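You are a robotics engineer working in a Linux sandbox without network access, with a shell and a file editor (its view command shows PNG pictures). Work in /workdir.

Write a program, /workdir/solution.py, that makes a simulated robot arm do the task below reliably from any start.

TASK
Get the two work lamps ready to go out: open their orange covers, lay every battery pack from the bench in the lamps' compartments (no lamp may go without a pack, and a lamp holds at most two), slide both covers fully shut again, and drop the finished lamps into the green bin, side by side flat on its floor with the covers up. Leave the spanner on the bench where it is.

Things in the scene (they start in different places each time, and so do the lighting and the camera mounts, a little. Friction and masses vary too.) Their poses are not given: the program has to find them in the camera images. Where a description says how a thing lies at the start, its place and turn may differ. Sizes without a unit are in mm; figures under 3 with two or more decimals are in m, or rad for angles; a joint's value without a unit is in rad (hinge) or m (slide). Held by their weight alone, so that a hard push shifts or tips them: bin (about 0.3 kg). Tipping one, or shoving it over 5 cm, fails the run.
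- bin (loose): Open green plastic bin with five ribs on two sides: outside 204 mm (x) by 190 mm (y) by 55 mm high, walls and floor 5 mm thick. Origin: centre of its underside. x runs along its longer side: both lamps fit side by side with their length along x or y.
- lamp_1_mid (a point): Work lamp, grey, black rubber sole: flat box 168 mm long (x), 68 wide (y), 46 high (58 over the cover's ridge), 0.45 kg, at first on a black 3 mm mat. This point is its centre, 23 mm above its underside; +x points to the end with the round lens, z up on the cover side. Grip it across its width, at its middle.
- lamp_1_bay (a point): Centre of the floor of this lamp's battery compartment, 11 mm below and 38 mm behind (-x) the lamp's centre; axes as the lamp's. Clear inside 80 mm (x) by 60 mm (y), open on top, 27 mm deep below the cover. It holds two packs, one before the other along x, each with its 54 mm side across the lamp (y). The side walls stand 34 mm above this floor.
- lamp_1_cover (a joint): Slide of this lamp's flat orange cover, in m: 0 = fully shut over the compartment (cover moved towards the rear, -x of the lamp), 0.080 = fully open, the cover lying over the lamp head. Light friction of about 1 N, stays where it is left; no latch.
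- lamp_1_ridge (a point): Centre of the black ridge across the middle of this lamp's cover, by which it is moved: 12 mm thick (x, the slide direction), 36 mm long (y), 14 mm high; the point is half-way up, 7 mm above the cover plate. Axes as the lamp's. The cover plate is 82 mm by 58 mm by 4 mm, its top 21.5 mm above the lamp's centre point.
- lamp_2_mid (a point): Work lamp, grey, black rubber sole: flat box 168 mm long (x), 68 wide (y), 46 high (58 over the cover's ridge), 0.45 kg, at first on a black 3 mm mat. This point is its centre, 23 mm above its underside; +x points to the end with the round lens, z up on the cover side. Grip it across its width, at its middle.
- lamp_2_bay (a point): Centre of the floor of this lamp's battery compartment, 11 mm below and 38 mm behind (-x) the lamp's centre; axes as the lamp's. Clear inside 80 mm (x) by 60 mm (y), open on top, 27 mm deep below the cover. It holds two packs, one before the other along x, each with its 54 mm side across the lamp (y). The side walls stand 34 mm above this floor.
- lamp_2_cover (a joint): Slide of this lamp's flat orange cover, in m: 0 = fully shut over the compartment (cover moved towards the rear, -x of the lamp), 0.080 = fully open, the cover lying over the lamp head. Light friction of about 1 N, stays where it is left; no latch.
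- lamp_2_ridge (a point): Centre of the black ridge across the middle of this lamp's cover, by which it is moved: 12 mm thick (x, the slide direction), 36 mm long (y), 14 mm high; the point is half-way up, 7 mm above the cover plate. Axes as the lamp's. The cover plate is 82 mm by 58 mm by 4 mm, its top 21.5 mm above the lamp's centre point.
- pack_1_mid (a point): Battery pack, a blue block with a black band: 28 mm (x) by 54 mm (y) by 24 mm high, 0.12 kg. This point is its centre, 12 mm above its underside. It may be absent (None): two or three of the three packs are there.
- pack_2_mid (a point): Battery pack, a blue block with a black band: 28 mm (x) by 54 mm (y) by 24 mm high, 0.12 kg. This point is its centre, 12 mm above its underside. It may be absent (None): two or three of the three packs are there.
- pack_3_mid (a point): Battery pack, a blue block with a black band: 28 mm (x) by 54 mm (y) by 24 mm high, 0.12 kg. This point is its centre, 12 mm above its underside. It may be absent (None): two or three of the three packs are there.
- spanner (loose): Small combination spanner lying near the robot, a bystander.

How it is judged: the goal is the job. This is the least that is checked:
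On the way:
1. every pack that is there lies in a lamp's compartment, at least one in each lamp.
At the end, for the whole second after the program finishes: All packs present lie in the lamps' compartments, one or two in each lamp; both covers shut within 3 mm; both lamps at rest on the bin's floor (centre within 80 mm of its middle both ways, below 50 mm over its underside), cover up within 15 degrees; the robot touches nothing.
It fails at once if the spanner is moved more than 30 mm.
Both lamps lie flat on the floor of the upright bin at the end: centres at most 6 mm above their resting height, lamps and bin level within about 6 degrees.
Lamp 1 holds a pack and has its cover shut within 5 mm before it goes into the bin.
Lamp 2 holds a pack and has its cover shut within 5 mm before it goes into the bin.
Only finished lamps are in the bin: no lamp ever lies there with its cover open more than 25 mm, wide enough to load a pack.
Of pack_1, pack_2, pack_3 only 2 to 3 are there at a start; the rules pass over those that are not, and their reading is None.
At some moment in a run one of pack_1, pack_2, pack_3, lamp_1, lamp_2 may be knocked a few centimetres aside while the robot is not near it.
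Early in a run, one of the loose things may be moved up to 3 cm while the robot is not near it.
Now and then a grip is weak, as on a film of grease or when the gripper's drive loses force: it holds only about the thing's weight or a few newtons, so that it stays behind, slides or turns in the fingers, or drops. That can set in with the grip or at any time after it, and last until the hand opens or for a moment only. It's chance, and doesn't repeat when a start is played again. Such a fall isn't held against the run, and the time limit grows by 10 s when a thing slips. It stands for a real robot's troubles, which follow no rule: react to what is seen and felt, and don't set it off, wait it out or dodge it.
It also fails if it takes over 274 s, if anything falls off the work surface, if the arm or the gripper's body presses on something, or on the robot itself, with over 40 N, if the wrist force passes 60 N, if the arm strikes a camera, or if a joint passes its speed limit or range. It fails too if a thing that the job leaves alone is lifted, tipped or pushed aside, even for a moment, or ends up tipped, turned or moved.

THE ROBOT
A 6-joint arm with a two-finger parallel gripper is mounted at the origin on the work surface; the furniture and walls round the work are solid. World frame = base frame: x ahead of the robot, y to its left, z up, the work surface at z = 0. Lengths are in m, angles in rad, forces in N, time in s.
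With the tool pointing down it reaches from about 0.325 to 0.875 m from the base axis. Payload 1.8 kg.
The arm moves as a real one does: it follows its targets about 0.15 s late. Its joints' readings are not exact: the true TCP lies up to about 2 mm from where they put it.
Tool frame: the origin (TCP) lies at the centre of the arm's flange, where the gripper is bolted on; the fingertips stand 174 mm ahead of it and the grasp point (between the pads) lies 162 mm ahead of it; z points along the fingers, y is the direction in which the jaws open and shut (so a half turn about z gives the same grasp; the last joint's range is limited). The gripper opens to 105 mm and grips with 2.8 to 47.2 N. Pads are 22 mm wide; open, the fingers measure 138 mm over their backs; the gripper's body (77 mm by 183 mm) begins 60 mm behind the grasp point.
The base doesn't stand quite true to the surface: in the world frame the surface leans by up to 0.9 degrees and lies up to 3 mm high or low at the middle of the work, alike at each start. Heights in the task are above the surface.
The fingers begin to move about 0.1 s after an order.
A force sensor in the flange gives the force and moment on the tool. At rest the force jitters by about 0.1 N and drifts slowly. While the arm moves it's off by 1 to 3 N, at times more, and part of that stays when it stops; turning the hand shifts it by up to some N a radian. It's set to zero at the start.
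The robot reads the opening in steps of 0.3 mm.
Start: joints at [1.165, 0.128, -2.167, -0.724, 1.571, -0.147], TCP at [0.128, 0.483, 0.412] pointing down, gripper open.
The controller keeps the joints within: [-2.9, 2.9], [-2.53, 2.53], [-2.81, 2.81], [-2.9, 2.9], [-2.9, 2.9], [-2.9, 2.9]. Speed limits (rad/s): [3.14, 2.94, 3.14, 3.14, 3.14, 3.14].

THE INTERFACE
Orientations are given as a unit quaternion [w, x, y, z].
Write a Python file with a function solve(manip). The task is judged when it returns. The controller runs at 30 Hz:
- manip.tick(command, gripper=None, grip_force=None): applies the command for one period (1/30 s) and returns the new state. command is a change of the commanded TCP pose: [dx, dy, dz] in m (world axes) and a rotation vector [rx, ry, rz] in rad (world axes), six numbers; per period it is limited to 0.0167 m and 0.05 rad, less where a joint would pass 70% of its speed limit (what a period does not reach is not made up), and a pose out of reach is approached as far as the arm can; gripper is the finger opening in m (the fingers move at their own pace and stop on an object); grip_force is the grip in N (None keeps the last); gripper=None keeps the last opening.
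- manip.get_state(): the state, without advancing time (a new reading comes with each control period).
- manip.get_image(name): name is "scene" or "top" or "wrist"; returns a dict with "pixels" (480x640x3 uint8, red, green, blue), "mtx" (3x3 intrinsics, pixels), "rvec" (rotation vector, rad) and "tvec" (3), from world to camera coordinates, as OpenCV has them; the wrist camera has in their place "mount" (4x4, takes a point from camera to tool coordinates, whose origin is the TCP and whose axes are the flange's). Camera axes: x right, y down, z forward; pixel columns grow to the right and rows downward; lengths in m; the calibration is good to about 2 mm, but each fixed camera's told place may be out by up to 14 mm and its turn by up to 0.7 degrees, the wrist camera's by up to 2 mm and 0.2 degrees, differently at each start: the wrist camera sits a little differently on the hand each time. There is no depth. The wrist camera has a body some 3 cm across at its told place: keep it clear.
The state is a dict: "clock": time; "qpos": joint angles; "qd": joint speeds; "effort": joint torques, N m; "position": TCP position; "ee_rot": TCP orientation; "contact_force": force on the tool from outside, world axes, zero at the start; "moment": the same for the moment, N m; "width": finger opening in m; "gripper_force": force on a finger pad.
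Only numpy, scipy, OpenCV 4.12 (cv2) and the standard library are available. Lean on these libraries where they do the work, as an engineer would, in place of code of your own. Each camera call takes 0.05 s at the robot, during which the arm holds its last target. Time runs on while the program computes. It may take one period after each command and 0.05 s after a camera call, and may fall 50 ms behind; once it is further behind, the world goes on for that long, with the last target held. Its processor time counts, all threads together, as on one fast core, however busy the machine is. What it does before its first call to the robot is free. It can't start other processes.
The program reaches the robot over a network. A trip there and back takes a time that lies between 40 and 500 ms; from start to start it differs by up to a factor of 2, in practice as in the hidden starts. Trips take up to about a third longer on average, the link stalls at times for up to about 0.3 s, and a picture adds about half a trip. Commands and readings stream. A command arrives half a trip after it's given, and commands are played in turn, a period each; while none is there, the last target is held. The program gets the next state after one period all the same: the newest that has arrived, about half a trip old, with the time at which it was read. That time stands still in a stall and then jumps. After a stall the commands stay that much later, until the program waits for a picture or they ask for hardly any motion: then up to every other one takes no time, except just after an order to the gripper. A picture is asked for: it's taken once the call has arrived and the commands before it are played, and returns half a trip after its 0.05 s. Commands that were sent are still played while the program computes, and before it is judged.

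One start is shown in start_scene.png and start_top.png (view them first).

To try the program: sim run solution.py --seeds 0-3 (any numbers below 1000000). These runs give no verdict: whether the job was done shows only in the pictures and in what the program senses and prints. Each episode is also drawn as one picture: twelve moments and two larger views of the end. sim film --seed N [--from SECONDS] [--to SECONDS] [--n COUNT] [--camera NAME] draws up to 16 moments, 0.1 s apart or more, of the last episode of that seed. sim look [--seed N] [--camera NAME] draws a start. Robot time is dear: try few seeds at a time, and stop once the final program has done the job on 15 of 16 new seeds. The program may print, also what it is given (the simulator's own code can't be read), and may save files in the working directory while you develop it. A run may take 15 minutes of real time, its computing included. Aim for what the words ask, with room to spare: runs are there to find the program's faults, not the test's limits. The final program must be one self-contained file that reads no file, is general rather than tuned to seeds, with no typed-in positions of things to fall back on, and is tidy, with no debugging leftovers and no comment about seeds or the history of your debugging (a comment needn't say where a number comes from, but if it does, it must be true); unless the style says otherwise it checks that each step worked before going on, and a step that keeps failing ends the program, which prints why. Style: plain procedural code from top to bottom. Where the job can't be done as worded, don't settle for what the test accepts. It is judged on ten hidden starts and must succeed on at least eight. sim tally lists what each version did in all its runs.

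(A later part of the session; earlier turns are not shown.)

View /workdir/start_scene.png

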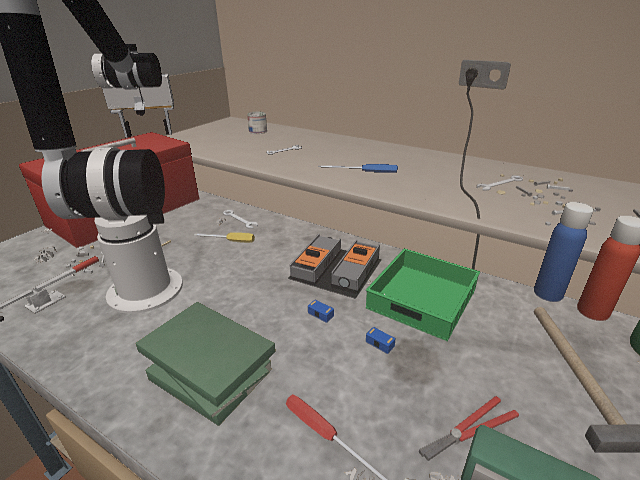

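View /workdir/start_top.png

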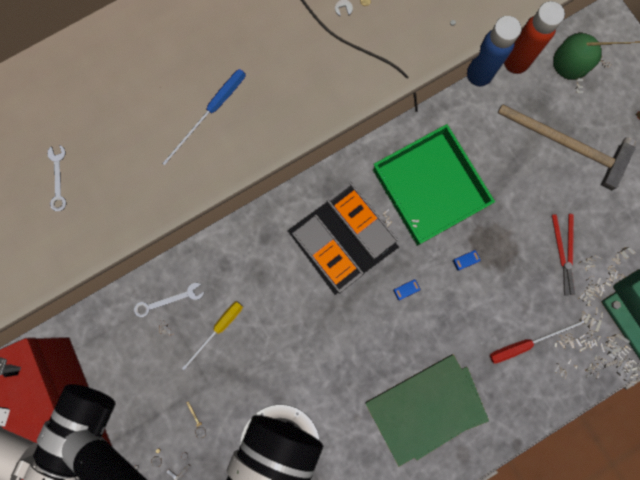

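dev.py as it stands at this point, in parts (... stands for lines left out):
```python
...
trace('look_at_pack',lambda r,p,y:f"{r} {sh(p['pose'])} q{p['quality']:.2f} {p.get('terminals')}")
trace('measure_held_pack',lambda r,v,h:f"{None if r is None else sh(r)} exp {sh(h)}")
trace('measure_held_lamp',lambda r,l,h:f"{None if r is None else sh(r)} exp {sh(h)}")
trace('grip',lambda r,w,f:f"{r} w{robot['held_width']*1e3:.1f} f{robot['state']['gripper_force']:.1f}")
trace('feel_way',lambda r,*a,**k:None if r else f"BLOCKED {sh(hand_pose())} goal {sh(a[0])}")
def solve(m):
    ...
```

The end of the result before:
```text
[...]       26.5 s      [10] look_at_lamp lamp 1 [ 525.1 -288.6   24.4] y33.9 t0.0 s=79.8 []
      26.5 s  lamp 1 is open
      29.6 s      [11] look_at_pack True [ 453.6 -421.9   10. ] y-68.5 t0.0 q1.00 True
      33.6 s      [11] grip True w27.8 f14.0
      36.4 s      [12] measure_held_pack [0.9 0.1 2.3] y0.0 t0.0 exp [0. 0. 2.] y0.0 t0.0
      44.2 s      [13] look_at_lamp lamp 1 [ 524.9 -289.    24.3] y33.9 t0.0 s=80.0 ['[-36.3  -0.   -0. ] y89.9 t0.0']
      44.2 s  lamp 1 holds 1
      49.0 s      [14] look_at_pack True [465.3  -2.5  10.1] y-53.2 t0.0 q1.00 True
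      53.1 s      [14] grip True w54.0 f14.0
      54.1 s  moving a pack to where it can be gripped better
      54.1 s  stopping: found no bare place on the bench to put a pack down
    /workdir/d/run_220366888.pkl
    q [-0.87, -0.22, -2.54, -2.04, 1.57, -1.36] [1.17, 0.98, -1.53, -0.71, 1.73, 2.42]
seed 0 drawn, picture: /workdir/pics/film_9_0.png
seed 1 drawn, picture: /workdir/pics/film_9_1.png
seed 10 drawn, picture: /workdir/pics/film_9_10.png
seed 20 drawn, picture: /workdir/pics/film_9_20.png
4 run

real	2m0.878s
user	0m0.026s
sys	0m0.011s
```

```bash
cd /workdir; python3 lg.py d/run_220390714.pkl p 12 13 14 15 16 19 23 24; cp m.png m2.png; cat > t4.py <<'E'
from solution import *
import solution,pickle,sys
np.set_printoptions(linewidth=200,suppress=True,precision=2)
class M:
    def get_image(s,n): return s.im
    def get_state(s): return s.im['state']
m=M();robot.update(manip=m);solution.settle=lambda:None
def V(im): m.im=im;robot['mount_error']=im['err'];return picture(im['name'])
def sh(T):return f"{T[:3,3]*1e3} {np.degrees(yaw_of(T)):.1f} t{tilt_of(T):.1f}"
def load(n): return pickle.load(open(f'd/run_{n}.pkl','rb'))[0]
if __name__=='__main__':
    I=[]
    for n in(220390939,220390714,220366888,220443559):
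        v=V(load(n)[0]);scene['top']=v;im=v['rgb'][...,::-1].astype('u1').copy()
        for u in project(v,bare_spots(pose((.43,0,0)))):cv2.circle(im,tuple(u.astype(int)),2,(0,0,255),-1)
        I.append(im)
    p=load(220443559);I+=[p[i]['pixels'][...,::-1] for i in(30,34)]
    cv2.imwrite('m.png',np.vstack([np.hstack(I[:3]),np.hstack(I[3:])]))
E
python3 t4.py; python3 lg.py d/run_220443559.pkl 34.8 36.3 2;  python3 lg.py d/run_220443559.pkl 41.6 43 2
```

View /workdir/m2.png

View /workdir/m.png

```text
34.85 [ 398.  -364.1    8.6] [ 1.1 -1.5  0.8] [4.1 1.2 0. ] [-5.8  9.1 -2.7] 36.0 0.0 
34.92 [ 398.  -364.1    8.6] [ 0.6 -1.   0.4] [4.2 1.7 0.3] [-4.8  9.4 -2.2] 36.0 0.0 {'gripper': 0.0, 'grip_force': 14}
34.98 [ 398.  -364.1    8.6] [ 0.3 -0.7  0.3] [4.3 1.4 0.5] [-4.9  9.  -2.3] 36.0 0.0 
35.04 [ 398.  -364.1    8.6] [ 0.2 -0.6  0.2] [4.5 1.5 0.5] [-4.9  9.6 -1.2] 36.0 0.0 
35.10 [ 398.  -364.1    8.6] [ 0.1 -0.5  0.1] [4.5 1.2 0.4] [-5.5  9.5 -1.9] 36.0 0.0 
35.18 [ 398.  -364.1    8.6] [ 0.  -0.4  0.1] [4.3 1.2 0.5] [-4.9  9.6 -1.1] 30.6 0.0 
35.25 [ 398.  -364.1    8.6] [ 0.  -0.3  0.1] [4.7 1.1 0.7] [-9.3  7.4 -1.6] 27.8 14.0 
35.32 [ 398.  -364.1    8.6] [ 0.  -0.3  0.1] [4.4 1.1 0.6] [-8.4  7.4 -1.2] 27.8 14.0 
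35.37 [ 398.  -364.1    8.6] [ 0.  -0.3  0.1] [4.3 1.3 0.9] [-8.5  7.5 -1.1] 27.8 14.0 
35.45 [ 398.  -364.1    8.6] [ 0.  -0.3  0. ] [4.3 1.  0.5] [-12.1  10.7  -1.7] 28.1 5.1 
35.52 [ 398.  -364.1    9.5] [ 0.  -0.3 -0.8] [4.3 1.1 0.4] [-11.6  10.7  -1. ] 28.1 4.8 
35.58 [ 398.  -364.1   12.4] [ 0.  -0.3 -3.7] [4.  1.1 0.3] [-12.4  10.6  -1.6] 28.1 4.8 
35.65 [ 398.  -364.1   17.7] [ 0.  -0.3 -9.1] [4.2 1.1 0.9] [-7.9 13.7 -2.7] 28.1 4.8 
35.72 [ 398.  -364.1   25.7] [  0.   -0.3 -17. ] [4.4 0.9 0.8] [-13.9   6.3  -1.8] 28.1 4.8 
35.78 [ 398.  -364.1   35.8] [ -0.5   0.3 -27.3] [ 4.6  1.2 -0.6] [-7.6  8.3 -1.9] 28.1 4.8 
35.85 [ 398.  -364.1   47.5] [ -1.4   1.4 -37.6] [ 4.3  0.7 -1.9] [-6.9  9.5 -1.1] 28.1 4.8 
35.92 [ 398.  -364.1   59.9] [ -1.8   1.9 -44.7] [ 4.5  1.4 -2.1] [-2.9  6.4 -2.7] 27.8 4.8 
35.98 [ 398.  -364.1   72.1] [ -1.4   1.3 -47.5] [ 4.2  1.6 -0.4] [-4.7  5.  -2.5] 20.2 0.0 
36.03 [ 398.  -364.1   77.8] [ -1.    0.9 -44.8] [ 4.9  1.2 -1.2] [-4.7  6.2 -2.1] 7.0 0.0 
36.12 [ 398.  -364.1   77.8] [ -0.5   0.3 -29.6] [ 4.7  0.9 -0.1] [-4.1  6.7 -1.9] 1.1 0.0 
36.18 [ 398.  -364.1   77.8] [ -0.1  -0.1 -16.9] [4.7 2.4 0.8] [-4.1  7.6 -2.9] 0.6 0.0 
36.25 [ 398.  -364.1   77.8] [ 0.7 -1.1 -5.4] [3.1 1.6 1. ] [-4.1  5.7 -2.2] 2.0 0.0 
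41.62 [ 397.2 -363.1    8.1] [ 1.4 -0.4  1.5] [4.1 1.3 0.1] [-4.6  8.4 -2.4] 36.0 0.0 
41.68 [ 397.2 -363.1    8.1] [ 1.3 -0.3  0.9] [ 4.1  1.  -0. ] [-5.   8.5 -1.6] 36.0 0.0 
41.75 [ 397.2 -363.1    8.1] [ 1.3 -0.2  0.5] [ 4.2  1.4 -0. ] [-4.3  8.9 -2. ] 36.0 0.0 {'gripper': 0.0, 'grip_force': 14}
41.82 [ 397.2 -363.1    8.1] [ 1.2 -0.3  0.4] [4.1 1.4 0.1] [-3.6  8.8 -2.3] 36.0 0.0 
41.88 [ 397.2 -363.1    8.1] [ 0.8 -0.7  0.4] [4.1 1.3 0.1] [-4.3  8.5 -1.7] 36.0 0.0 
41.95 [ 397.2 -363.1    8.1] [ 0.6 -1.   0.4] [ 4.4  1.3 -0. ] [-5.5  8.4 -2.1] 36.0 0.0 
42.02 [ 397.2 -363.1    8.1] [ 0.5 -1.1  0.4] [4.3 1.4 0.2] [-5.   8.6 -1.9] 30.6 0.0 
42.08 [ 397.2 -363.1    8.1] [ 0.5 -1.1  0.4] [4.4 1.5 0.1] [-1.3  6.2 -2.1] 27.8 14.0 
42.15 [ 397.2 -363.1    8.1] [ 0.5 -1.1  0.4] [ 4.4  1.5 -0.1] [-2.6  5.4 -1.5] 27.8 14.0 
42.22 [ 397.2 -363.1    8.1] [ 0.5 -1.1  0.5] [4.4 1.4 0.3] [-4.6  9.4 -1.9] 27.8 12.7 
42.28 [ 397.2 -363.1    8.1] [ 0.5 -1.1  0.4] [ 4.4  1.3 -0.1] [-6.7  9.  -2.3] 27.8 10.4 
42.35 [ 397.2 -363.1    8.9] [ 0.5 -1.1 -0.4] [ 4.4  0.9 -0.1] [-9.1  6.3 -1.3] 27.8 10.2 
42.42 [ 397.2 -363.1   11.5] [ 0.2 -0.6 -3.2] [4.4 1.1 0.9] [-12.7   6.   -0.8] 27.8 10.2 
42.48 [ 397.2 -363.1   16.5] [-0.  -0.4 -8.4] [4.4 0.9 0.6] [-12.9   5.2  -0.7] 27.8 10.2 
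42.55 [ 397.2 -363.1   23.9] [ -0.2  -0.2 -15.9] [4.6 0.7 1. ] [-14.6   5.8  -1.2] 27.8 10.2 
42.62 [ 397.2 -363.1   33.4] [ -0.5   0.1 -25.5] [ 4.6  1.1 -1.4] [-7.9  8.8 -1.8] 27.8 10.2 
42.68 [ 397.2 -363.1   44.6] [ -1.2   1.  -35.3] [ 4.2  1.  -2.1] [-4.6  7.4 -1.5] 27.8 10.2 
42.75 [ 397.2 -363.1   56.5] [ -1.8   1.7 -42.6] [ 3.8  1.4 -2.5] [-3.8  6.2 -1.6] 27.8 10.2 
42.80 [ 397.2 -363.1   68.5] [ -1.5   1.4 -48.2] [ 4.4  2.  -1.9] [-3.   6.1 -2.8] 27.5 10.2 
42.88 [ 397.2 -363.1   79.6] [ -0.8   0.5 -45.9] [ 4.4  1.9 -1.1] [-5.1  6.7 -2.5] 6.2 0.0 {'gripper': np.float64(0.036000000000000004)}
42.95 [ 397.2 -363.1   79.6] [ -0.4   0.1 -34.2] [ 2.9  2.5 -0.8] [-4.9  6.4 -2.7] 1.7 0.0
```

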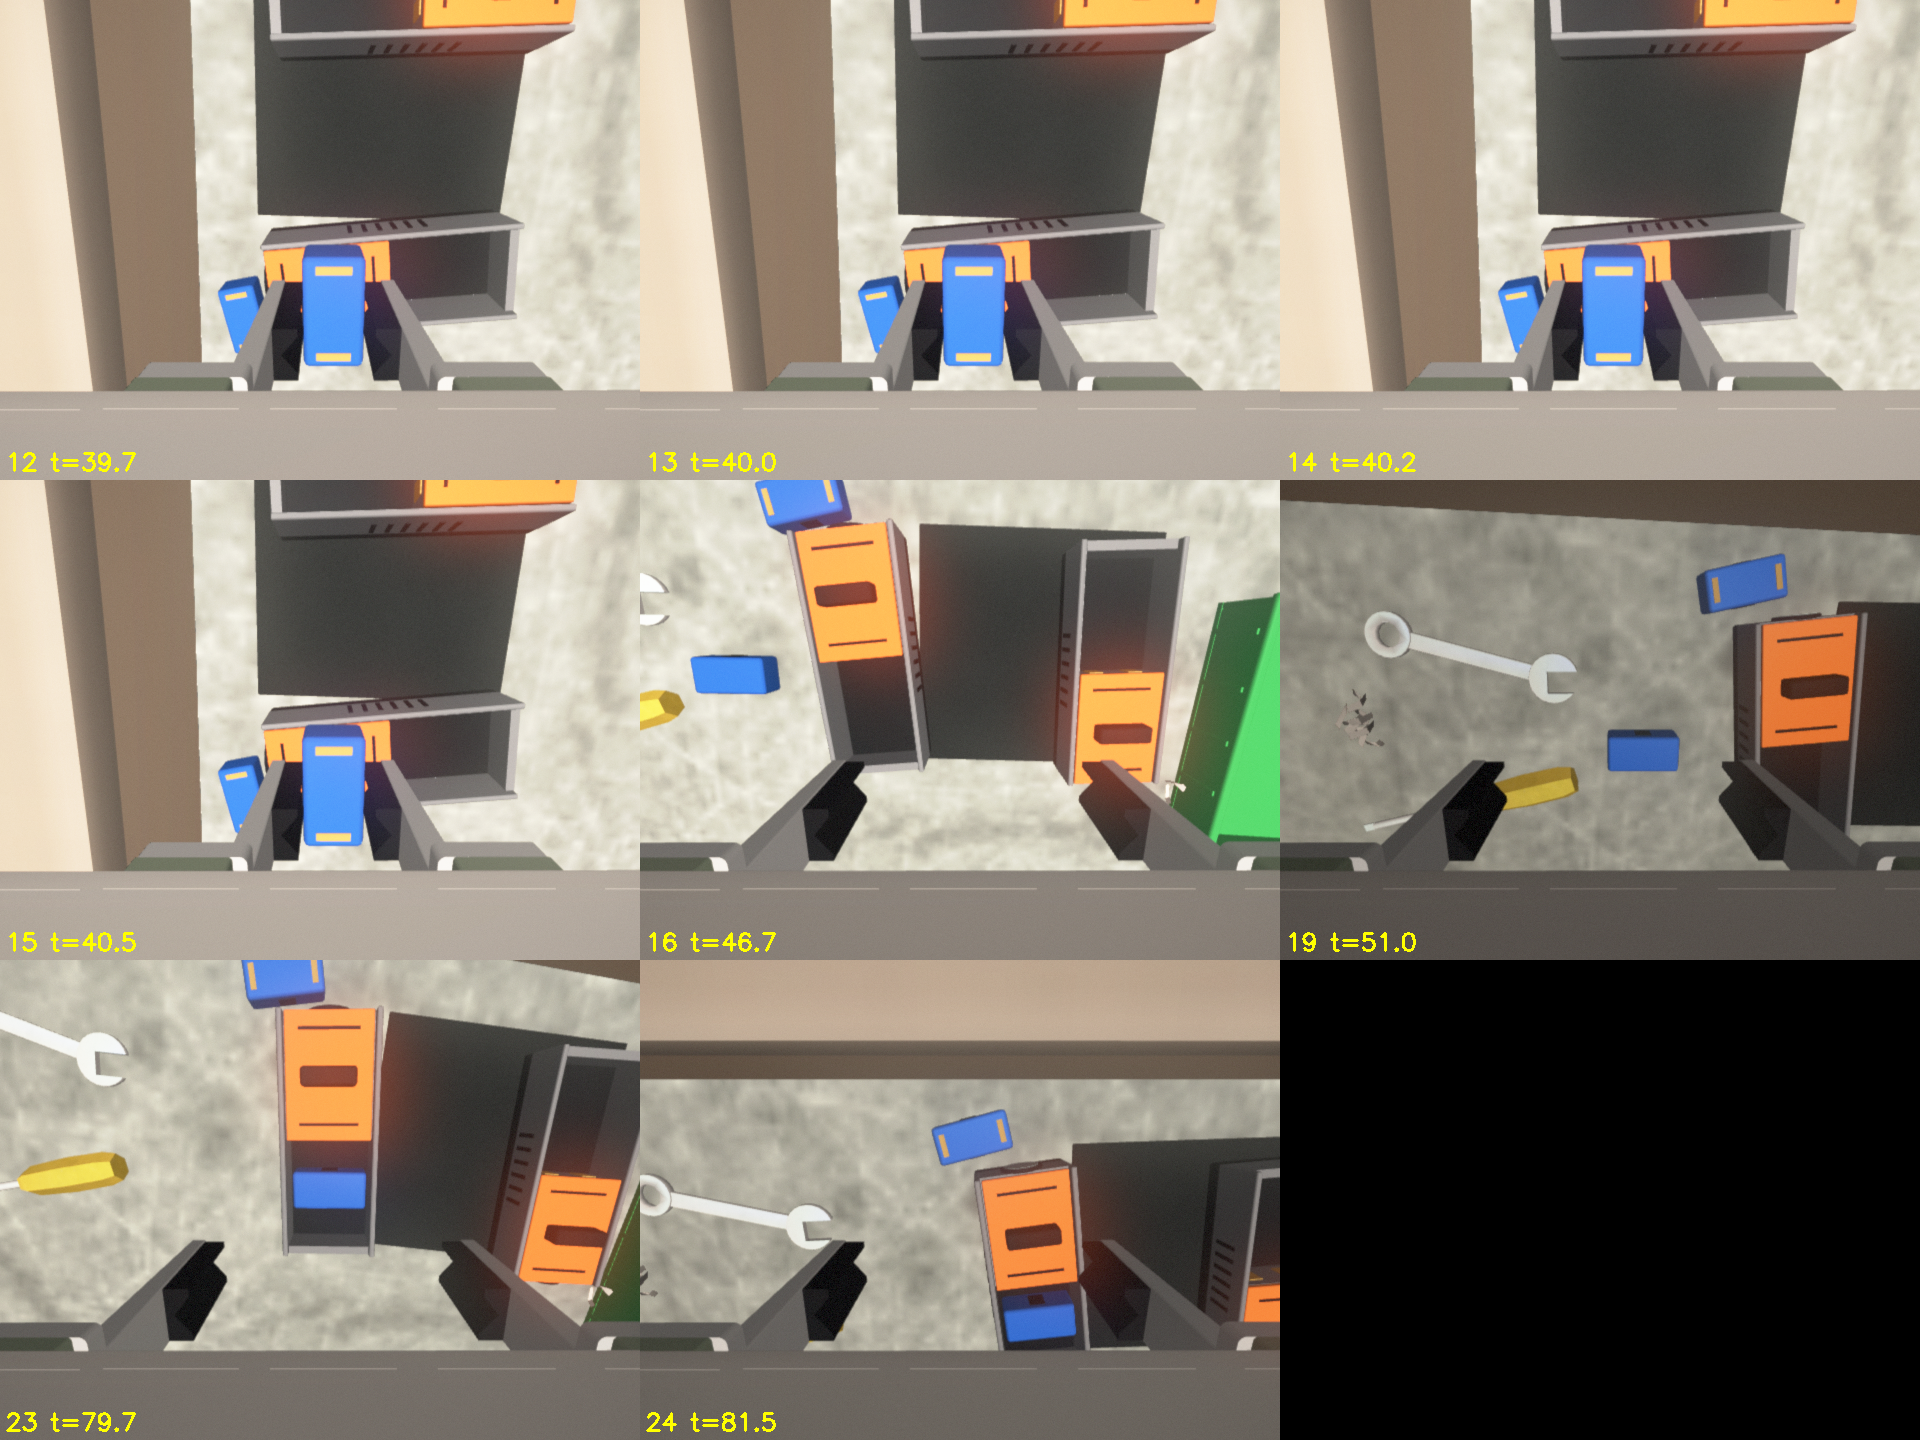

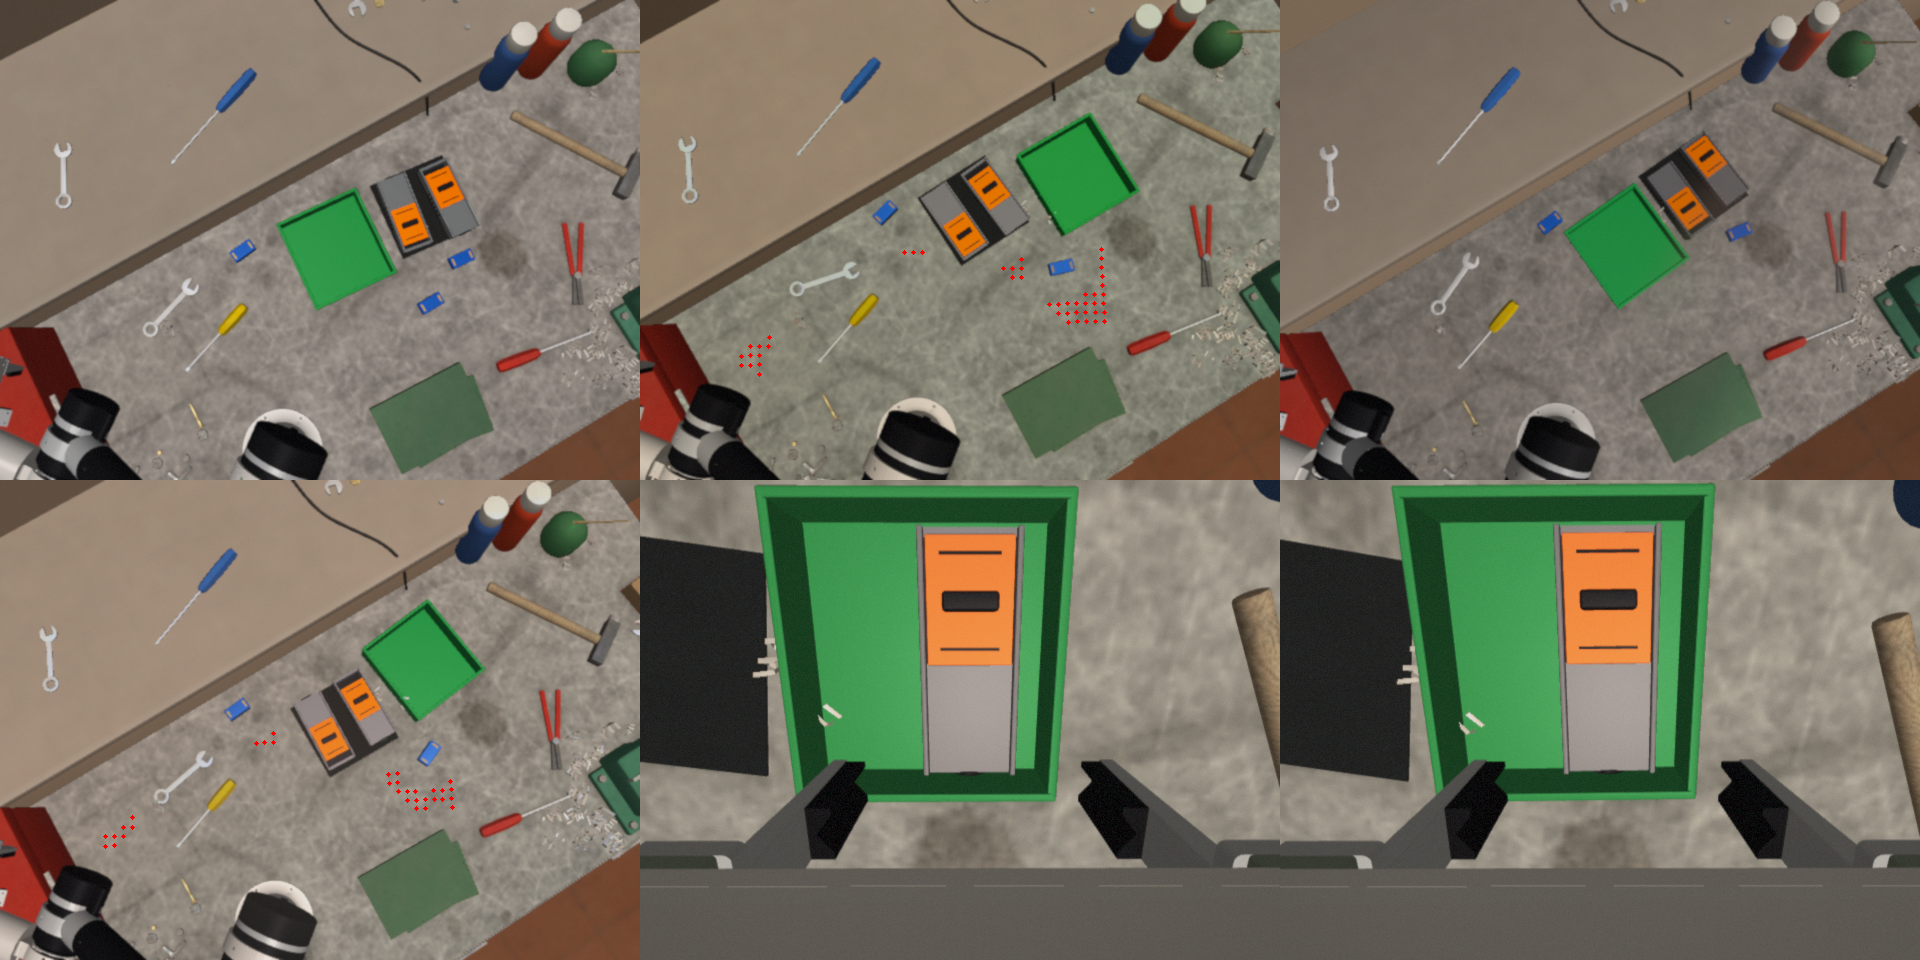

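```bash
cd /workdir; python3 - <<'E'
import sys;sys.path.insert(0,'/workdir')
from ed import *
# ledge
between('# The fixed ledge','# For each kind','''# The fixed ledge behind the bench: direction of its normal, distances of its wall and of
# its overhanging lip from the base axis, and the heights between which the lip lies.
LEDGE_YAW, LEDGE_WALL, LEDGE_LIP, LIP_HEIGHTS = np.radians(30), 0.492, 0.485, (0.1, 0.14)

''')
rep('LEDGE_DISTANCE - relative','LEDGE_WALL - relative')
between('def ledge_box','def obstacles','''def ledge_boxes():
    frame = upright((0, 0, 0), LEDGE_YAW)
    return [(frame @ pose((LEDGE_WALL + 0.5, 0, 0)), (1, 3, 2 * LIP_HEIGHTS[0])),
            (frame @ pose((LEDGE_LIP + 0.5, 0, np.mean(LIP_HEIGHTS))), (1, 3, np.ptp(LIP_HEIGHTS)))]


''')
rep('boxes = [ledge_box()]','boxes = ledge_boxes()')
rep('max(20 * MM - clearance([(lamp["pose"], LAMP)], [ledge_box()]), 0)','max(25 * MM - clearance([(lamp["pose"], LAMP)], ledge_boxes()), 0)')
rep('out > 0.146','out > 0.154')
rep('"cover": red - blue,','"cover": np.minimum(red - blue, 2 * (green - blue)),')
# slide reading
between('def read_slide','# ---------------------------------------------------------------- keeping','''def read_slide(view, cover):
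    """How far a cover stands open if the lamp's head lies along its +x, and a score for that.

    Colour profiles are taken along the lamp, in mm, at the level of its head and rear wall."""
    def strip(xs, ys, z):
        grid = np.stack(np.broadcast_arrays(xs[:, None], ys[None], z - COVER_Z / MM), axis=2)
        return sample(view["rgb"], project(view, transform(cover, grid * MM)))

    xs = np.arange(-135, 135, 0.25)
    slides = np.arange(-1, 81.1, 0.25)
    rail = np.median(strip(np.arange(-35, 36), np.r_[-33:-30, 31:34], 23).mean(axis=2).max(axis=1))
    middle = strip(xs, np.arange(-12, 13), 16).mean(axis=1) / rail
    flanks = strip(xs, np.r_[-26:-14, 15:27], 16).mean(axis=1) / rail
    grey = np.clip(2 * middle.min(axis=1) - middle.max(axis=1), 0, None)
    grey /= np.clip(np.percentile(grey, 85), 0.5, 1)

    def at(profile, x):
        return np.interp(x - BAY[0] / MM - slides, xs, profile)

    def step(x):
        return np.linalg.norm([at(colour, x + 0.75) - at(colour, x - 0.75) for colour in flanks.T], axis=0)

    rear, front = step(-84), step(84)
    rim = np.clip(at(middle[:, 0], -78.75) - at(middle[:, 0], -77.25), 0, None) * (slides > 2.5)
    score = rear / (rear + 0.15) + front / (front + 0.15) + np.where(slides > 2.5, 1.5 * rim / (rim + 0.2), 0.6)
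    wall = np.mean([at(grey, x) for x in (-83, -82, -81.5)], axis=0)
    head = np.array([grey[(xs > 45) & (xs < 119 - slide)].min(initial=1) for slide in slides])
    bay = np.interp(-COVER[0] / 2 / MM - np.clip(slides / 3, 2, 10), xs, grey)
    # The rear wall and the head are light grey, the uncovered compartment is not.
    score -= 4 * np.clip([0.55 - wall, 0.55 - head, (bay - 0.55) * (slides > 8)], 0, None).sum(axis=0)
    near = np.abs(slides - slides[score.argmax()]) <= 2
    return slides[((rear + front + rim) * near).argmax()] * MM, score.max()


''')
between('def measure_cover','def place_by_cover','''def measure_cover(view, lamp):
    """The pose of this lamp's cover, told apart from the other's; None if not in full view."""
    expected = cover_pose(lamp)
    fits = [fit_resting([view], "cover", blob["pose"], 4)
            for blob in sized(find_blobs(view, "cover", expected[2, 3]), COVER, 0.5, 1.5)]
    covers = [cover for cover, quality in fits if quality > 0.65]
    cost = [[min(distance(cover, cover_pose(each)), 0.15) for cover in covers] for each in scene["lamps"]]
    for row, column in zip(*linear_sum_assignment(np.array(cost))):
        if scene["lamps"][row] is lamp and cost[row][column] < 0.15:
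            return facing(covers[column], yaw_of(expected))
    return None


''')
between('    height = 0.13\n','def is_open','''    height = CLOSE_LOOK
    for _ in attempts(f"measure {lamp['name']}"):
        before = lamp["pose"]
        view = look(before, working_yaw(before), height, ahead=20 * MM)
        cover = measure_cover(view, lamp)
        if cover is None:
            height = WIDE_LOOK
            continue
        centred = (height == CLOSE_LOOK and abs(before[:3, 0] @ cover[:3, 0]) > 0.98
                   and distance(cover, cover_pose(lamp)) < 15 * MM)
        if tilt_of(cover) < 8 and (centred or not lamp["seen"]):
            readings = [(*read_slide(view, T), T) for T in half_turns(cover)[:1 if lamp["seen"] else 2]]
            slide, _, cover = max(readings, key=lambda reading: reading[1])
            lamp["slide"] = np.clip(slide, 0, COVER_TRAVEL)
        place_by_cover(lamp, cover)
        if centred and distance(before, lamp["pose"]) < 15 * MM:
            lamp["seen"] = True
            if is_open(lamp):
                packs = find_packs(view)
                lamp["packs"] = [relative(lamp["pose"], pack["pose"]) for pack in packs if seated(pack, lamp)]
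                note_loose_packs(packs)
            return
        height = CLOSE_LOOK


''')
rep('TRAVEL_HEIGHT = 105 * MM','TRAVEL_HEIGHT, CLOSE_LOOK, WIDE_LOOK = 0.105, 0.13, 0.26   # heights of the fingertips')
rep('COVER_TRAVEL - 2 * MM','COVER_TRAVEL - 2.5 * MM')
rep('lamp["slide"] < 1.6 * MM','lamp["slide"] < 1.9 * MM')
rep('''    hand = plan_release(lamp, held)
    for _ in range(4):''','''    hand, height = plan_release(lamp, held), TRAVEL_HEIGHT
    for _ in range(5):''')
rep('yaw_of(hand), TRAVEL_HEIGHT, ahead','yaw_of(hand), height, ahead')
rep('''        cover, quality = measure_cover(view, lamp)
        place_by_cover(lamp, cover)
        if quality < 0.7 or distance(before, cover) > 15 * MM:
            continue
''','''        cover = measure_cover(view, lamp)
        if cover is None:
            height = WIDE_LOOK
            continue
        place_by_cover(lamp, cover)
        if height == WIDE_LOOK or distance(before, cover) > 15 * MM:
            report(f"{lamp['name']} has moved")
            height = TRAVEL_HEIGHT
            continue
''')
# bare spots
between('def bare_spots','def set_on_bench','''def bare_spots(near):
    """Places where the top picture shows no clutter: roomy ones first, nearest first."""
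    view = scene["top"]
    steps = np.arange(-0.5, 0.51, 0.02)
    spots = np.array([(near[0, 3] + x, near[1, 3] + y, 0) for x in steps for y in steps])
    radii = np.linalg.norm(spots, axis=1)
    to_ledge = LEDGE_WALL - spots[:, :2] @ (np.cos(LEDGE_YAW), np.sin(LEDGE_YAW))
    spots = spots[(radii > NEAREST_RADIUS) & (radii < 0.65) & (to_ledge > 0.125)]
    pixels = project(view, spots[None])
    ratio = cv2.blur(view["rgb"], (3, 3)) / np.median(sample(view["rgb"], pixels), axis=(0, 1))
    clutter = (np.ptp(ratio, axis=2) > 0.2) | (np.abs(ratio.mean(axis=2) - 1) > 0.42)
    clutter &= cv2.dilate(view["pack", "mask"], np.ones((9, 9))) == 0   # the packs are on the map
    room = cv2.distanceTransform((~clutter).astype(np.uint8), cv2.DIST_L2, 3)
    room = sample(room, pixels)[0] * view["pose"][2, 3] / view["K"][0, 0]
    cost = np.linalg.norm(spots - near[:3, 3], axis=1) + 15 * np.clip(55 * MM - room, 0, None)
    return [spots[i] for i in np.argsort(cost) if room[i] > 35 * MM]


''')
rep('''        for attempt in attempts("calibrate the wrist camera", 3):
            travel(upright((*bare_spots(scene["bin"])[10 * attempt, :2], robot["aim"][2, 3]), LEDGE_YAW))
            settle()
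            wait_until(lambda: False, 0.5)
            robot["aim"] = hand_pose()   # from here on, commands and readings agree
            if calibrate_wrist_camera():
                break
        look_at_bin()
        for lamp in scene["lamps"]:
            look_at_lamp(lamp)
''','''        first_close_looks()
''')
rep('''def measure_cover(''','''def first_close_looks():
    """Calibrate the wrist camera, measure bin and lamps with it, and align the top picture."""
    for attempt in attempts("calibrate the wrist camera", 3):
        if calibrate_wrist_camera():
            break
        look(scene["bin"], LEDGE_YAW + attempt, WIDE_LOOK)
    rough = [scene["bin"]] + [cover_pose(lamp) for lamp in scene["lamps"]]
    look_at_bin()
    wait_until(lambda: False, 0.5)
    robot["aim"] = hand_pose()   # the first reading was taken before the servos had settled
    for lamp in scene["lamps"]:
        look_at_lamp(lamp)
    fine = [scene["bin"]] + [cover_pose(lamp) for lamp in scene["lamps"]]
    shift = pose((*np.median(np.subtract(fine, rough)[:, :2, 3], axis=0), 0))
    for thing in [scene["top"]] + scene["packs"]:
        thing["pose"] = shift @ thing["pose"]


def measure_cover(''')
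# grips
between('def plan_pack_grip','def widest_gap','''def plan_pack_grip(T, boxes, axes, depth, leans=(0,), twists=(0,)):
    """The roomiest grip on a pack at T with the jaws along one of its axes; None if none fits.

    The hand may lean about the jaws' axis, and be twisted so that closing turns the pack."""
    best, best_score = None, -np.inf
    for axis, sign, lean, twist in itertools.product(axes, (1, -1), leans, twists):
        y = upright((0, 0, 0), np.radians(twist))[:3, :3] @ T[:3, axis] * sign
        if abs(y[2]) > 0.6:
            continue
        x = np.cross(y, (0, 0, 1)) / np.hypot(*y[:2])
        hand = pose(T[:3, 3])
        hand[:3, :3] = np.c_[x, y, np.cross(x, y)]
        _, half_width, top = half_extent(relative(hand, T), PACK)
        hand = hand @ pose((0, 0, top - (depth if lies_flat(T) else max(depth, top - 6 * MM))),
                           (0, np.radians(lean), 0))
        preference = (2 * np.cos(yaw_of(hand) - np.arctan2(T[1, 3], T[0, 3]))
                      - abs(lean) / 12 - abs(twist) / 10 - 2 * axes.index(axis))
        for spare in (12 * MM, 8 * MM, 4 * MM):
            if spare / 2 / MM + preference <= best_score:
                break
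            room = min(hand_clearance(hand, 2 * half_width + spare, boxes), spare / 2)
            if room > 1.2 * MM and room / MM + preference > best_score:
                best_score = room / MM + preference
                best = {"hand": hand, "width": PACK[axis], "opening": 2 * half_width + spare, "twist": twist}
    return best


def plan_any_grip(T, boxes):
    leans = (0, -12, 12, -24, 24, -34)
    return (plan_pack_grip(T, boxes, (ENDS, SIDES, 2), 14 * MM, leans)
            or plan_pack_grip(T, boxes, (ENDS, SIDES), 14 * MM, leans, (-15, 15, -30, 30, -45, 45)))


def pick_up(pack, plan):
    """Grip and lift a pack; its pose in the hand, or None."""
    hand, opening = plan["hand"], plan["opening"]
    set_jaws(opening, wait=False)
    held = relative(hand, pack["pose"])
    widths = (PACK[2], opening) if plan["twist"] else (plan["width"], plan["width"])
    if descend(hand, held[2, 3] + half_extent(held, PACK)[2] + 3 * MM) and grip(*widths, PACK_FORCE):
        if rise(grip_failing) and not grip_failing():
            return held
        put_down(hand)
    report("the grip on the pack did not hold")
    let_go(opening)
    return None


''')
between('def grip(','def let_go','''def grip(narrowest, widest, force):
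    """Close the jaws; True if they hold something of about the expected width."""
    tick(gripper=0.0, grip_force=force)
    wait_until(lambda: robot["state"]["gripper_force"] > 0.7 * force
               or robot["state"]["width"] < narrowest - 5 * MM, 1.8)
    for _ in range(5):
        tick()
    robot["held_width"], robot["grip_force"] = robot["state"]["width"], force
    return narrowest - 4 * MM < robot["held_width"] < widest + 4 * MM


def dropped():
    return robot["state"]["width"] < robot["held_width"] - 5 * MM


def grip_failing():
    """The thing is gone, or the pads have lost a good part of their force."""
    return dropped() or robot["state"]["gripper_force"] < 0.75 * robot["grip_force"]


def put_down(hand):
    """Lower a badly held thing to `hand`, gripping so lightly that it can settle in the fingers."""
    if not dropped():
        tick(gripper=0.0, grip_force=min(robot["grip_force"], 12))
        move(hand, 2 * SLOW, dropped)
        wait_until(lambda: dropped() or lag() < 2 * MM, 1.0)


''')
between('def put_down(hand, opening)','def stow_lamps','')
rep('grip(LAMP[1], LAMP_FORCE)','grip(LAMP[1], LAMP[1], LAMP_FORCE)')
rep('''    if not move(lifted, BRISK, dropped) or has_shifted(held, measure_held_lamp(lamp, held)):
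        report(f"{lamp['name']} slipped as it was lifted")
        put_down(hand, opening)
''','''    if not move(lifted, BRISK, grip_failing) or has_shifted(held, measure_held_lamp(lamp, held)) or grip_failing():
        report(f"{lamp['name']} slipped as it was lifted")
        put_down(hand)
        let_go(opening)
''')
rep('''            put_down(goal, LAMP[1] + 4 * MM)
''','''            put_down(goal)
''')
rep('''4 * MM, dropped)
            let_go(LAMP[1] + 4 * MM)''','''4 * MM, dropped)
        let_go(LAMP[1] + 4 * MM)''')
# making room
between('def push_pack_clear','def make_room_in_bay','''def push_pack_clear(pack):
    """Push a pack that the fingers cannot get round to where they can; False if no way is free."""
    T, boxes = pack["pose"], obstacles(without=pack)
    sides = [sign * np.r_[axis[:2], 0] / np.hypot(*axis[:2])
             for axis in T[:3, :3].T if abs(axis[2]) < 0.6 for sign in (1, -1)]
    for way in sides:
        frame, shift = upright(T[:3, 3], np.arctan2(way[1], way[0])), 55 * MM * way
        path = [pose(share * shift) for share in (0, 0.5, 1)]
        if min(clearance([(step @ T, PACK)], boxes) for step in path[1:]) < -1 * MM:
            continue
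        yaws = [*np.arange(4) * np.pi / 2, LEDGE_YAW - yaw_of(frame)]
        for lean, yaw in itertools.product(np.radians((0, -12, -24, 20)), yaws):
            hand = upright((0, 0, 0), yaw) @ pose(rotvec=(0, lean, 0))
            back = (half_extent(relative(frame, T), PACK) + half_extent(hand, (FINGER[0], 2 * FINGER[1], 30 * MM)))[0]
            start = frame @ pose((-back - 3 * MM, 0, 0)) @ hand
            if all(hand_clearance(step @ start, 0, boxes) > 1.5 * MM for step in path):
                if not plan_any_grip(path[-1] @ T, boxes):
                    break
                report("pushing a pack clear")
                push(start, shift, 20 * MM)
                pack["pose"] = path[-1] @ T
                return True
    return False


def free_pack(pack):
    """Make a hemmed-in pack reachable: push it out, or else move the nearest lamp away."""
    lamp = min(scene["lamps"], key=lambda lamp: clearance([(lamp["pose"], LAMP)], [(pack["pose"], PACK)]))

    def roomy(T):
        return clearance([(T, LAMP)], [(pack["pose"], PACK)]) > 40 * MM

    if not push_pack_clear(pack):
        look_at_lamp(lamp)
        if roomy(lamp["pose"]) or not shift_lamp(lamp, roomy):
            raise RuntimeError("a pack lies where the fingers can neither grip nor push it")
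        look_at_lamp(lamp)


''')
rep('            push_pack_clear(pack)\n','            free_pack(pack)\n')
between('def plan_lamp_grip','def measure_held_lamp','''def plan_lamp_grip(lamp, T, depth):
    """A grip across the lamp at T over its centre of mass, as (hand, opening); None without room."""
    mass = LAMP_MASS + PACK_MASS * len(lamp["packs"])
    x = sum(PACK_MASS * pack[0, 3] for pack in lamp["packs"]) / mass
    hand = facing(T @ pose((x, 0, LAMP[2] / 2 - depth)), working_yaw(T))
    boxes = obstacles(without=lamp)
    for spare in (12 * MM, 8 * MM, 5 * MM):
        if hand_clearance(hand, LAMP[1] + spare, boxes) > spare / 2:
            return hand, LAMP[1] + spare
    return None


def shift_lamp(lamp, good):
    """Move a lamp the shortest free way to a pose that is good(); False if there is none.

    It is lifted by its body if the fingers fit beside it, or else dragged sideways by its ridge."""
    T, boxes = lamp["pose"], obstacles(without=lamp)
    plan = plan_lamp_grip(lamp, T, 15 * MM)
    if plan:
        (hand, opening), width, lift, along = plan, LAMP[1], 9 * MM, range(-80, 81, 10)
    else:
        opening, width, lift, along = RIDGE[1] + 9 * MM, RIDGE[1], 3 * MM, [0]
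        hand = facing(cover_pose(lamp) @ pose((0, 0, 7 * MM)), working_yaw(T))
        hand = lowest_clear(hand, opening, boxes, 6 * MM)
    now = min(clearance([(T, LAMP)], boxes), 2 * MM) - 0.5 * MM
    for x, y in sorted(itertools.product(along, range(-80, 81, 5)), key=lambda xy: np.hypot(*xy)):
        way = np.r_[T[:2, :2] @ (x, y), 0] * MM
        path = [pose(share * way) for share in (0.3, 0.7, 1)]
        if (hand is not None and all(good(step @ T) for step in path[1:])
                and all(clearance([(step @ T, LAMP)], boxes) > now
                        and hand_clearance(step @ hand, opening, boxes) > 1 * MM for step in path)):
            report(f"moving {lamp['name']} aside")
            set_jaws(opening, wait=False)
            if descend(hand, 20 * MM) and grip(width, width, LAMP_FORCE):
                move(raised(hand, lift), SLOW)
                if feel_way(raised(path[-1] @ hand, lift), limit=20, top_speed=2 * SLOW):
                    lamp["pose"] = path[-1] @ T
                put_down(at_height(robot["aim"], hand[2, 3] + 2 * MM))
            let_go(opening)
            return True
    return False


''')
rep('plan = plan_lamp_grip(lamp, depth)','plan = plan_lamp_grip(lamp, lamp["pose"], depth)')
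rep('any(drag_lamp_clear(lamp, depth) for lamp, _, depth in jobs)','any(shift_lamp(lamp, lambda T: plan_lamp_grip(lamp, T, depth)) for lamp, _, depth in jobs)')
rep('''    stops = [BAY_REAR, BAY_FRONT]
    for T in lamp["packs"]:
        stops += [T[0, 3] + side * half_extent(T, PACK)[0] for side in (-1, 1)]
    stops[2:] = sorted(stops[2:])
    stops.append(stops.pop(1))
''','''    faces = [T[0, 3] + side * half_extent(T, PACK)[0] for T in lamp["packs"] for side in (-1, 1)]
    stops = [BAY_REAR, *sorted(faces), BAY_FRONT]
''')
save()
E
sed -i "s/trace('grip',lambda r,w,f:/trace('grip',lambda r,*a:/" dev.py
cat > t5.py <<'E'
from t4 import *
import glob
for f in sorted(glob.glob('d/run_*'))[1:]:
    pics,log=pickle.load(open(f,'rb'));print(f)
    g=np.array([(l[0]['gripper_force']) for l in log]);
    robot['mount_error']=np.zeros(3)
    for i,im in enumerate(pics):
        if im['name']!='wrist':continue
        v=V(im)
        if abs(v['hand'][2,3]-.13)>.005:continue
        for b in sized(find_blobs(v,'cover',.045),COVER,.5,1.5):
            T,q=fit_resting([v],'cover',b['pose'],4)
            if abs(relative(v['hand'],T)[1,3])<.015 and im['state']['width']>.09:
                r=[read_slide(v,c) for c in half_turns(facing(T,.5))]
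                print(i,'z%.1f q%.2f t%.0f'%(T[2,3]*1e3,q,tilt_of(T)),['%.1f/%.1f'%(a*1e3,b) for a,b in r],end=' | ')
    print()
E
python3 t5.py
```

```text
d/run_220241976.pkl
3 z43.7 q1.00 t0 ['11.0/1.5', '-0.5/0.2'] | 4 z43.8 q1.00 t0 ['11.2/1.6', '0.0/0.2'] | 5 z43.2 q1.00 t0 ['81.0/-0.4', '22.0/2.3'] | 6 z42.8 q1.00 t0 ['80.5/-0.5', '22.0/1.4'] | 7 z43.0 q1.00 t0 ['80.5/-0.5', '22.0/1.5'] | 8 z43.2 q0.92 t0 ['2.5/0.7', '79.0/2.6'] | 9 z44.0 q1.00 t0 ['11.5/1.6', '-0.2/0.3'] | 10 z43.0 q1.00 t0 ['80.2/2.2', '1.8/0.3'] | 13 z42.9 q1.00 t0 ['80.0/2.2', '80.8/-0.5'] | 17 z43.4 q0.93 t0 ['2.5/-0.5', '79.5/2.8'] | 18 z42.8 q1.00 t0 ['80.0/2.2', '80.8/-0.5'] | 19 z43.0 q1.00 t0 ['80.0/2.2', '80.8/-0.5'] | 21 z43.2 q1.00 t0 ['80.0/2.2', '80.8/-0.5'] | 23 z43.0 q1.00 t0 ['80.0/2.2', '80.8/-0.4'] | 26 z43.1 q1.00 t0 ['80.0/2.2', '80.8/-0.5'] | 27 z43.2 q1.00 t0 ['80.0/2.3', '81.0/-0.5'] | 28 z43.0 q1.00 t0 ['0.8/1.3', '3.3/0.7'] | 29 z43.8 q0.93 t0 ['2.8/-0.5', '79.2/2.8'] | 30 z42.7 q1.00 t0 ['75.8/-0.2', '0.2/1.9'] | 32 z41.6 q1.00 t0 ['75.8/-0.2', '0.2/1.9'] | 33 z43.3 q1.00 t0 ['0.8/1.3', '-1.0/0.7'] | 36 z42.6 q1.00 t0 ['2.0/-0.7', '0.2/1.7'] | 37 z42.9 q1.00 t0 ['0.5/1.3', '-1.0/0.7'] | 41 z45.4 q1.00 t0 ['0.5/2.2', '75.5/-0.0'] | 42 z42.6 q1.00 t0 ['-0.2/-0.6', '0.2/1.7'] | 46 z45.3 q1.00 t0 ['76.0/0.1', '0.0/2.3'] | 47 z45.6 q1.00 t0 ['0.5/2.2', '75.5/-0.0'] | 
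d/run_220366888.pkl
3 z43.6 q1.00 t0 ['13.2/1.6', '3.3/-0.7'] | 4 z43.5 q1.00 t0 ['13.8/2.4', '75.8/-0.1'] | 5 z42.7 q1.00 t0 ['3.0/0.6', '5.8/1.7'] | 6 z42.3 q1.00 t0 ['0.0/0.6', '5.8/1.9'] | 7 z42.1 q1.00 t0 ['1.8/0.7', '5.8/1.9'] | 8 z43.1 q0.92 t0 ['2.5/0.0', '79.0/1.9'] | 9 z43.9 q1.00 t0 ['13.8/2.5', '75.8/-0.1'] | 10 z43.2 q1.00 t0 ['80.0/2.5', '9.5/-0.1'] | 13 z43.1 q1.00 t0 ['80.0/2.5', '81.0/-0.8'] | 
d/run_220390714.pkl
4 z43.1 q1.00 t0 ['2.0/1.9', '3.0/0.7'] | 6 z42.8 q1.00 t0 ['80.2/-0.5', '16.0/2.5'] | 7 z42.8 q1.00 t0 ['80.2/-0.5', '16.0/2.5'] | 8 z43.5 q0.93 t0 ['2.5/-0.2', '79.2/2.7'] | 9 z43.6 q1.00 t0 ['2.3/1.8', '2.8/0.8'] | 10 z42.9 q1.00 t0 ['80.0/2.3', '1.5/-0.6'] | 17 z41.8 q1.00 t0 ['80.0/2.2', '80.8/0.1'] | 23 z41.0 q1.00 t0 ['80.2/2.2', '81.0/0.1'] | 
d/run_220390939.pkl
3 z43.9 q1.00 t0 ['9.2/2.1', '1.2/0.3'] | 4 z43.5 q1.00 t0 ['9.5/2.2', '2.8/0.2'] | 5 z43.2 q1.00 t0 ['81.0/-0.4', '14.0/2.6'] | 6 z43.0 q1.00 t0 ['80.2/-0.2', '14.2/2.6'] | 7 z43.0 q1.00 t0 ['80.2/-0.2', '14.2/2.6'] | 8 z43.6 q0.96 t0 ['2.8/0.7', '79.2/2.8'] | 9 z44.0 q1.00 t0 ['9.5/2.2', '1.8/0.3'] | 10 z42.8 q1.00 t0 ['80.0/2.3', '1.5/0.2'] | 13 z42.7 q1.00 t0 ['80.2/2.3', '1.8/-0.7'] | 17 z43.7 q0.97 t0 ['2.8/-0.6', '79.2/2.8'] | 18 z42.7 q1.00 t0 ['80.0/2.4', '1.5/-0.7'] | 19 z41.9 q0.99 t0 ['80.0/2.4', '2.0/-0.8'] | 
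d/run_220443559.pkl
3 z43.8 q1.00 t0 ['16.5/2.2', '0.2/0.0'] | 4 z44.2 q1.00 t0 ['16.2/2.0', '1.8/-0.2'] | 5 z43.5 q1.00 t0 ['-0.2/-0.2', '20.5/2.1'] | 6 z43.5 q1.00 t0 ['0.5/-0.4', '20.8/2.1'] | 7 z43.5 q1.00 t0 ['-1.0/-0.4', '20.8/2.1'] | 8 z43.8 q0.92 t0 ['2.5/0.8', '79.2/2.3'] | 9 z44.4 q1.00 t0 ['16.2/2.0', '0.5/-0.1'] | 10 z43.1 q1.00 t0 ['80.0/2.4', '1.8/0.9'] | 15 z43.2 q1.00 t0 ['80.0/2.4', '1.8/-0.7'] | 19 z43.8 q0.93 t0 ['81.0/-0.1', '79.2/2.3'] | 20 z43.5 q1.00 t0 ['80.0/2.5', '2.0/-0.7'] | 21 z43.0 q1.00 t0 ['0.5/1.5', '2.8/0.8'] | 22 z43.8 q0.92 t0 ['81.0/-0.3', '79.2/2.3'] | 23 z42.8 q1.00 t0 ['2.8/0.6', '0.0/1.6'] | 25 z43.5 q1.00 t0 ['0.5/1.5', '2.8/0.8'] | 26 z42.7 q1.00 t0 ['1.2/0.6', '0.2/1.6'] | 30 z44.0 q1.00 t0 ['76.2/-0.4', '-0.2/2.2'] | 31 z44.1 q1.00 t0 ['76.0/-0.4', '0.0/2.2'] | 32 z44.0 q1.00 t0 ['76.0/-0.4', '0.0/2.3'] | 33 z44.0 q1.00 t0 ['76.0/-0.4', '0.0/2.3'] | 34 z44.0 q1.00 t0 ['76.0/-0.4', '0.0/2.2'] |
```

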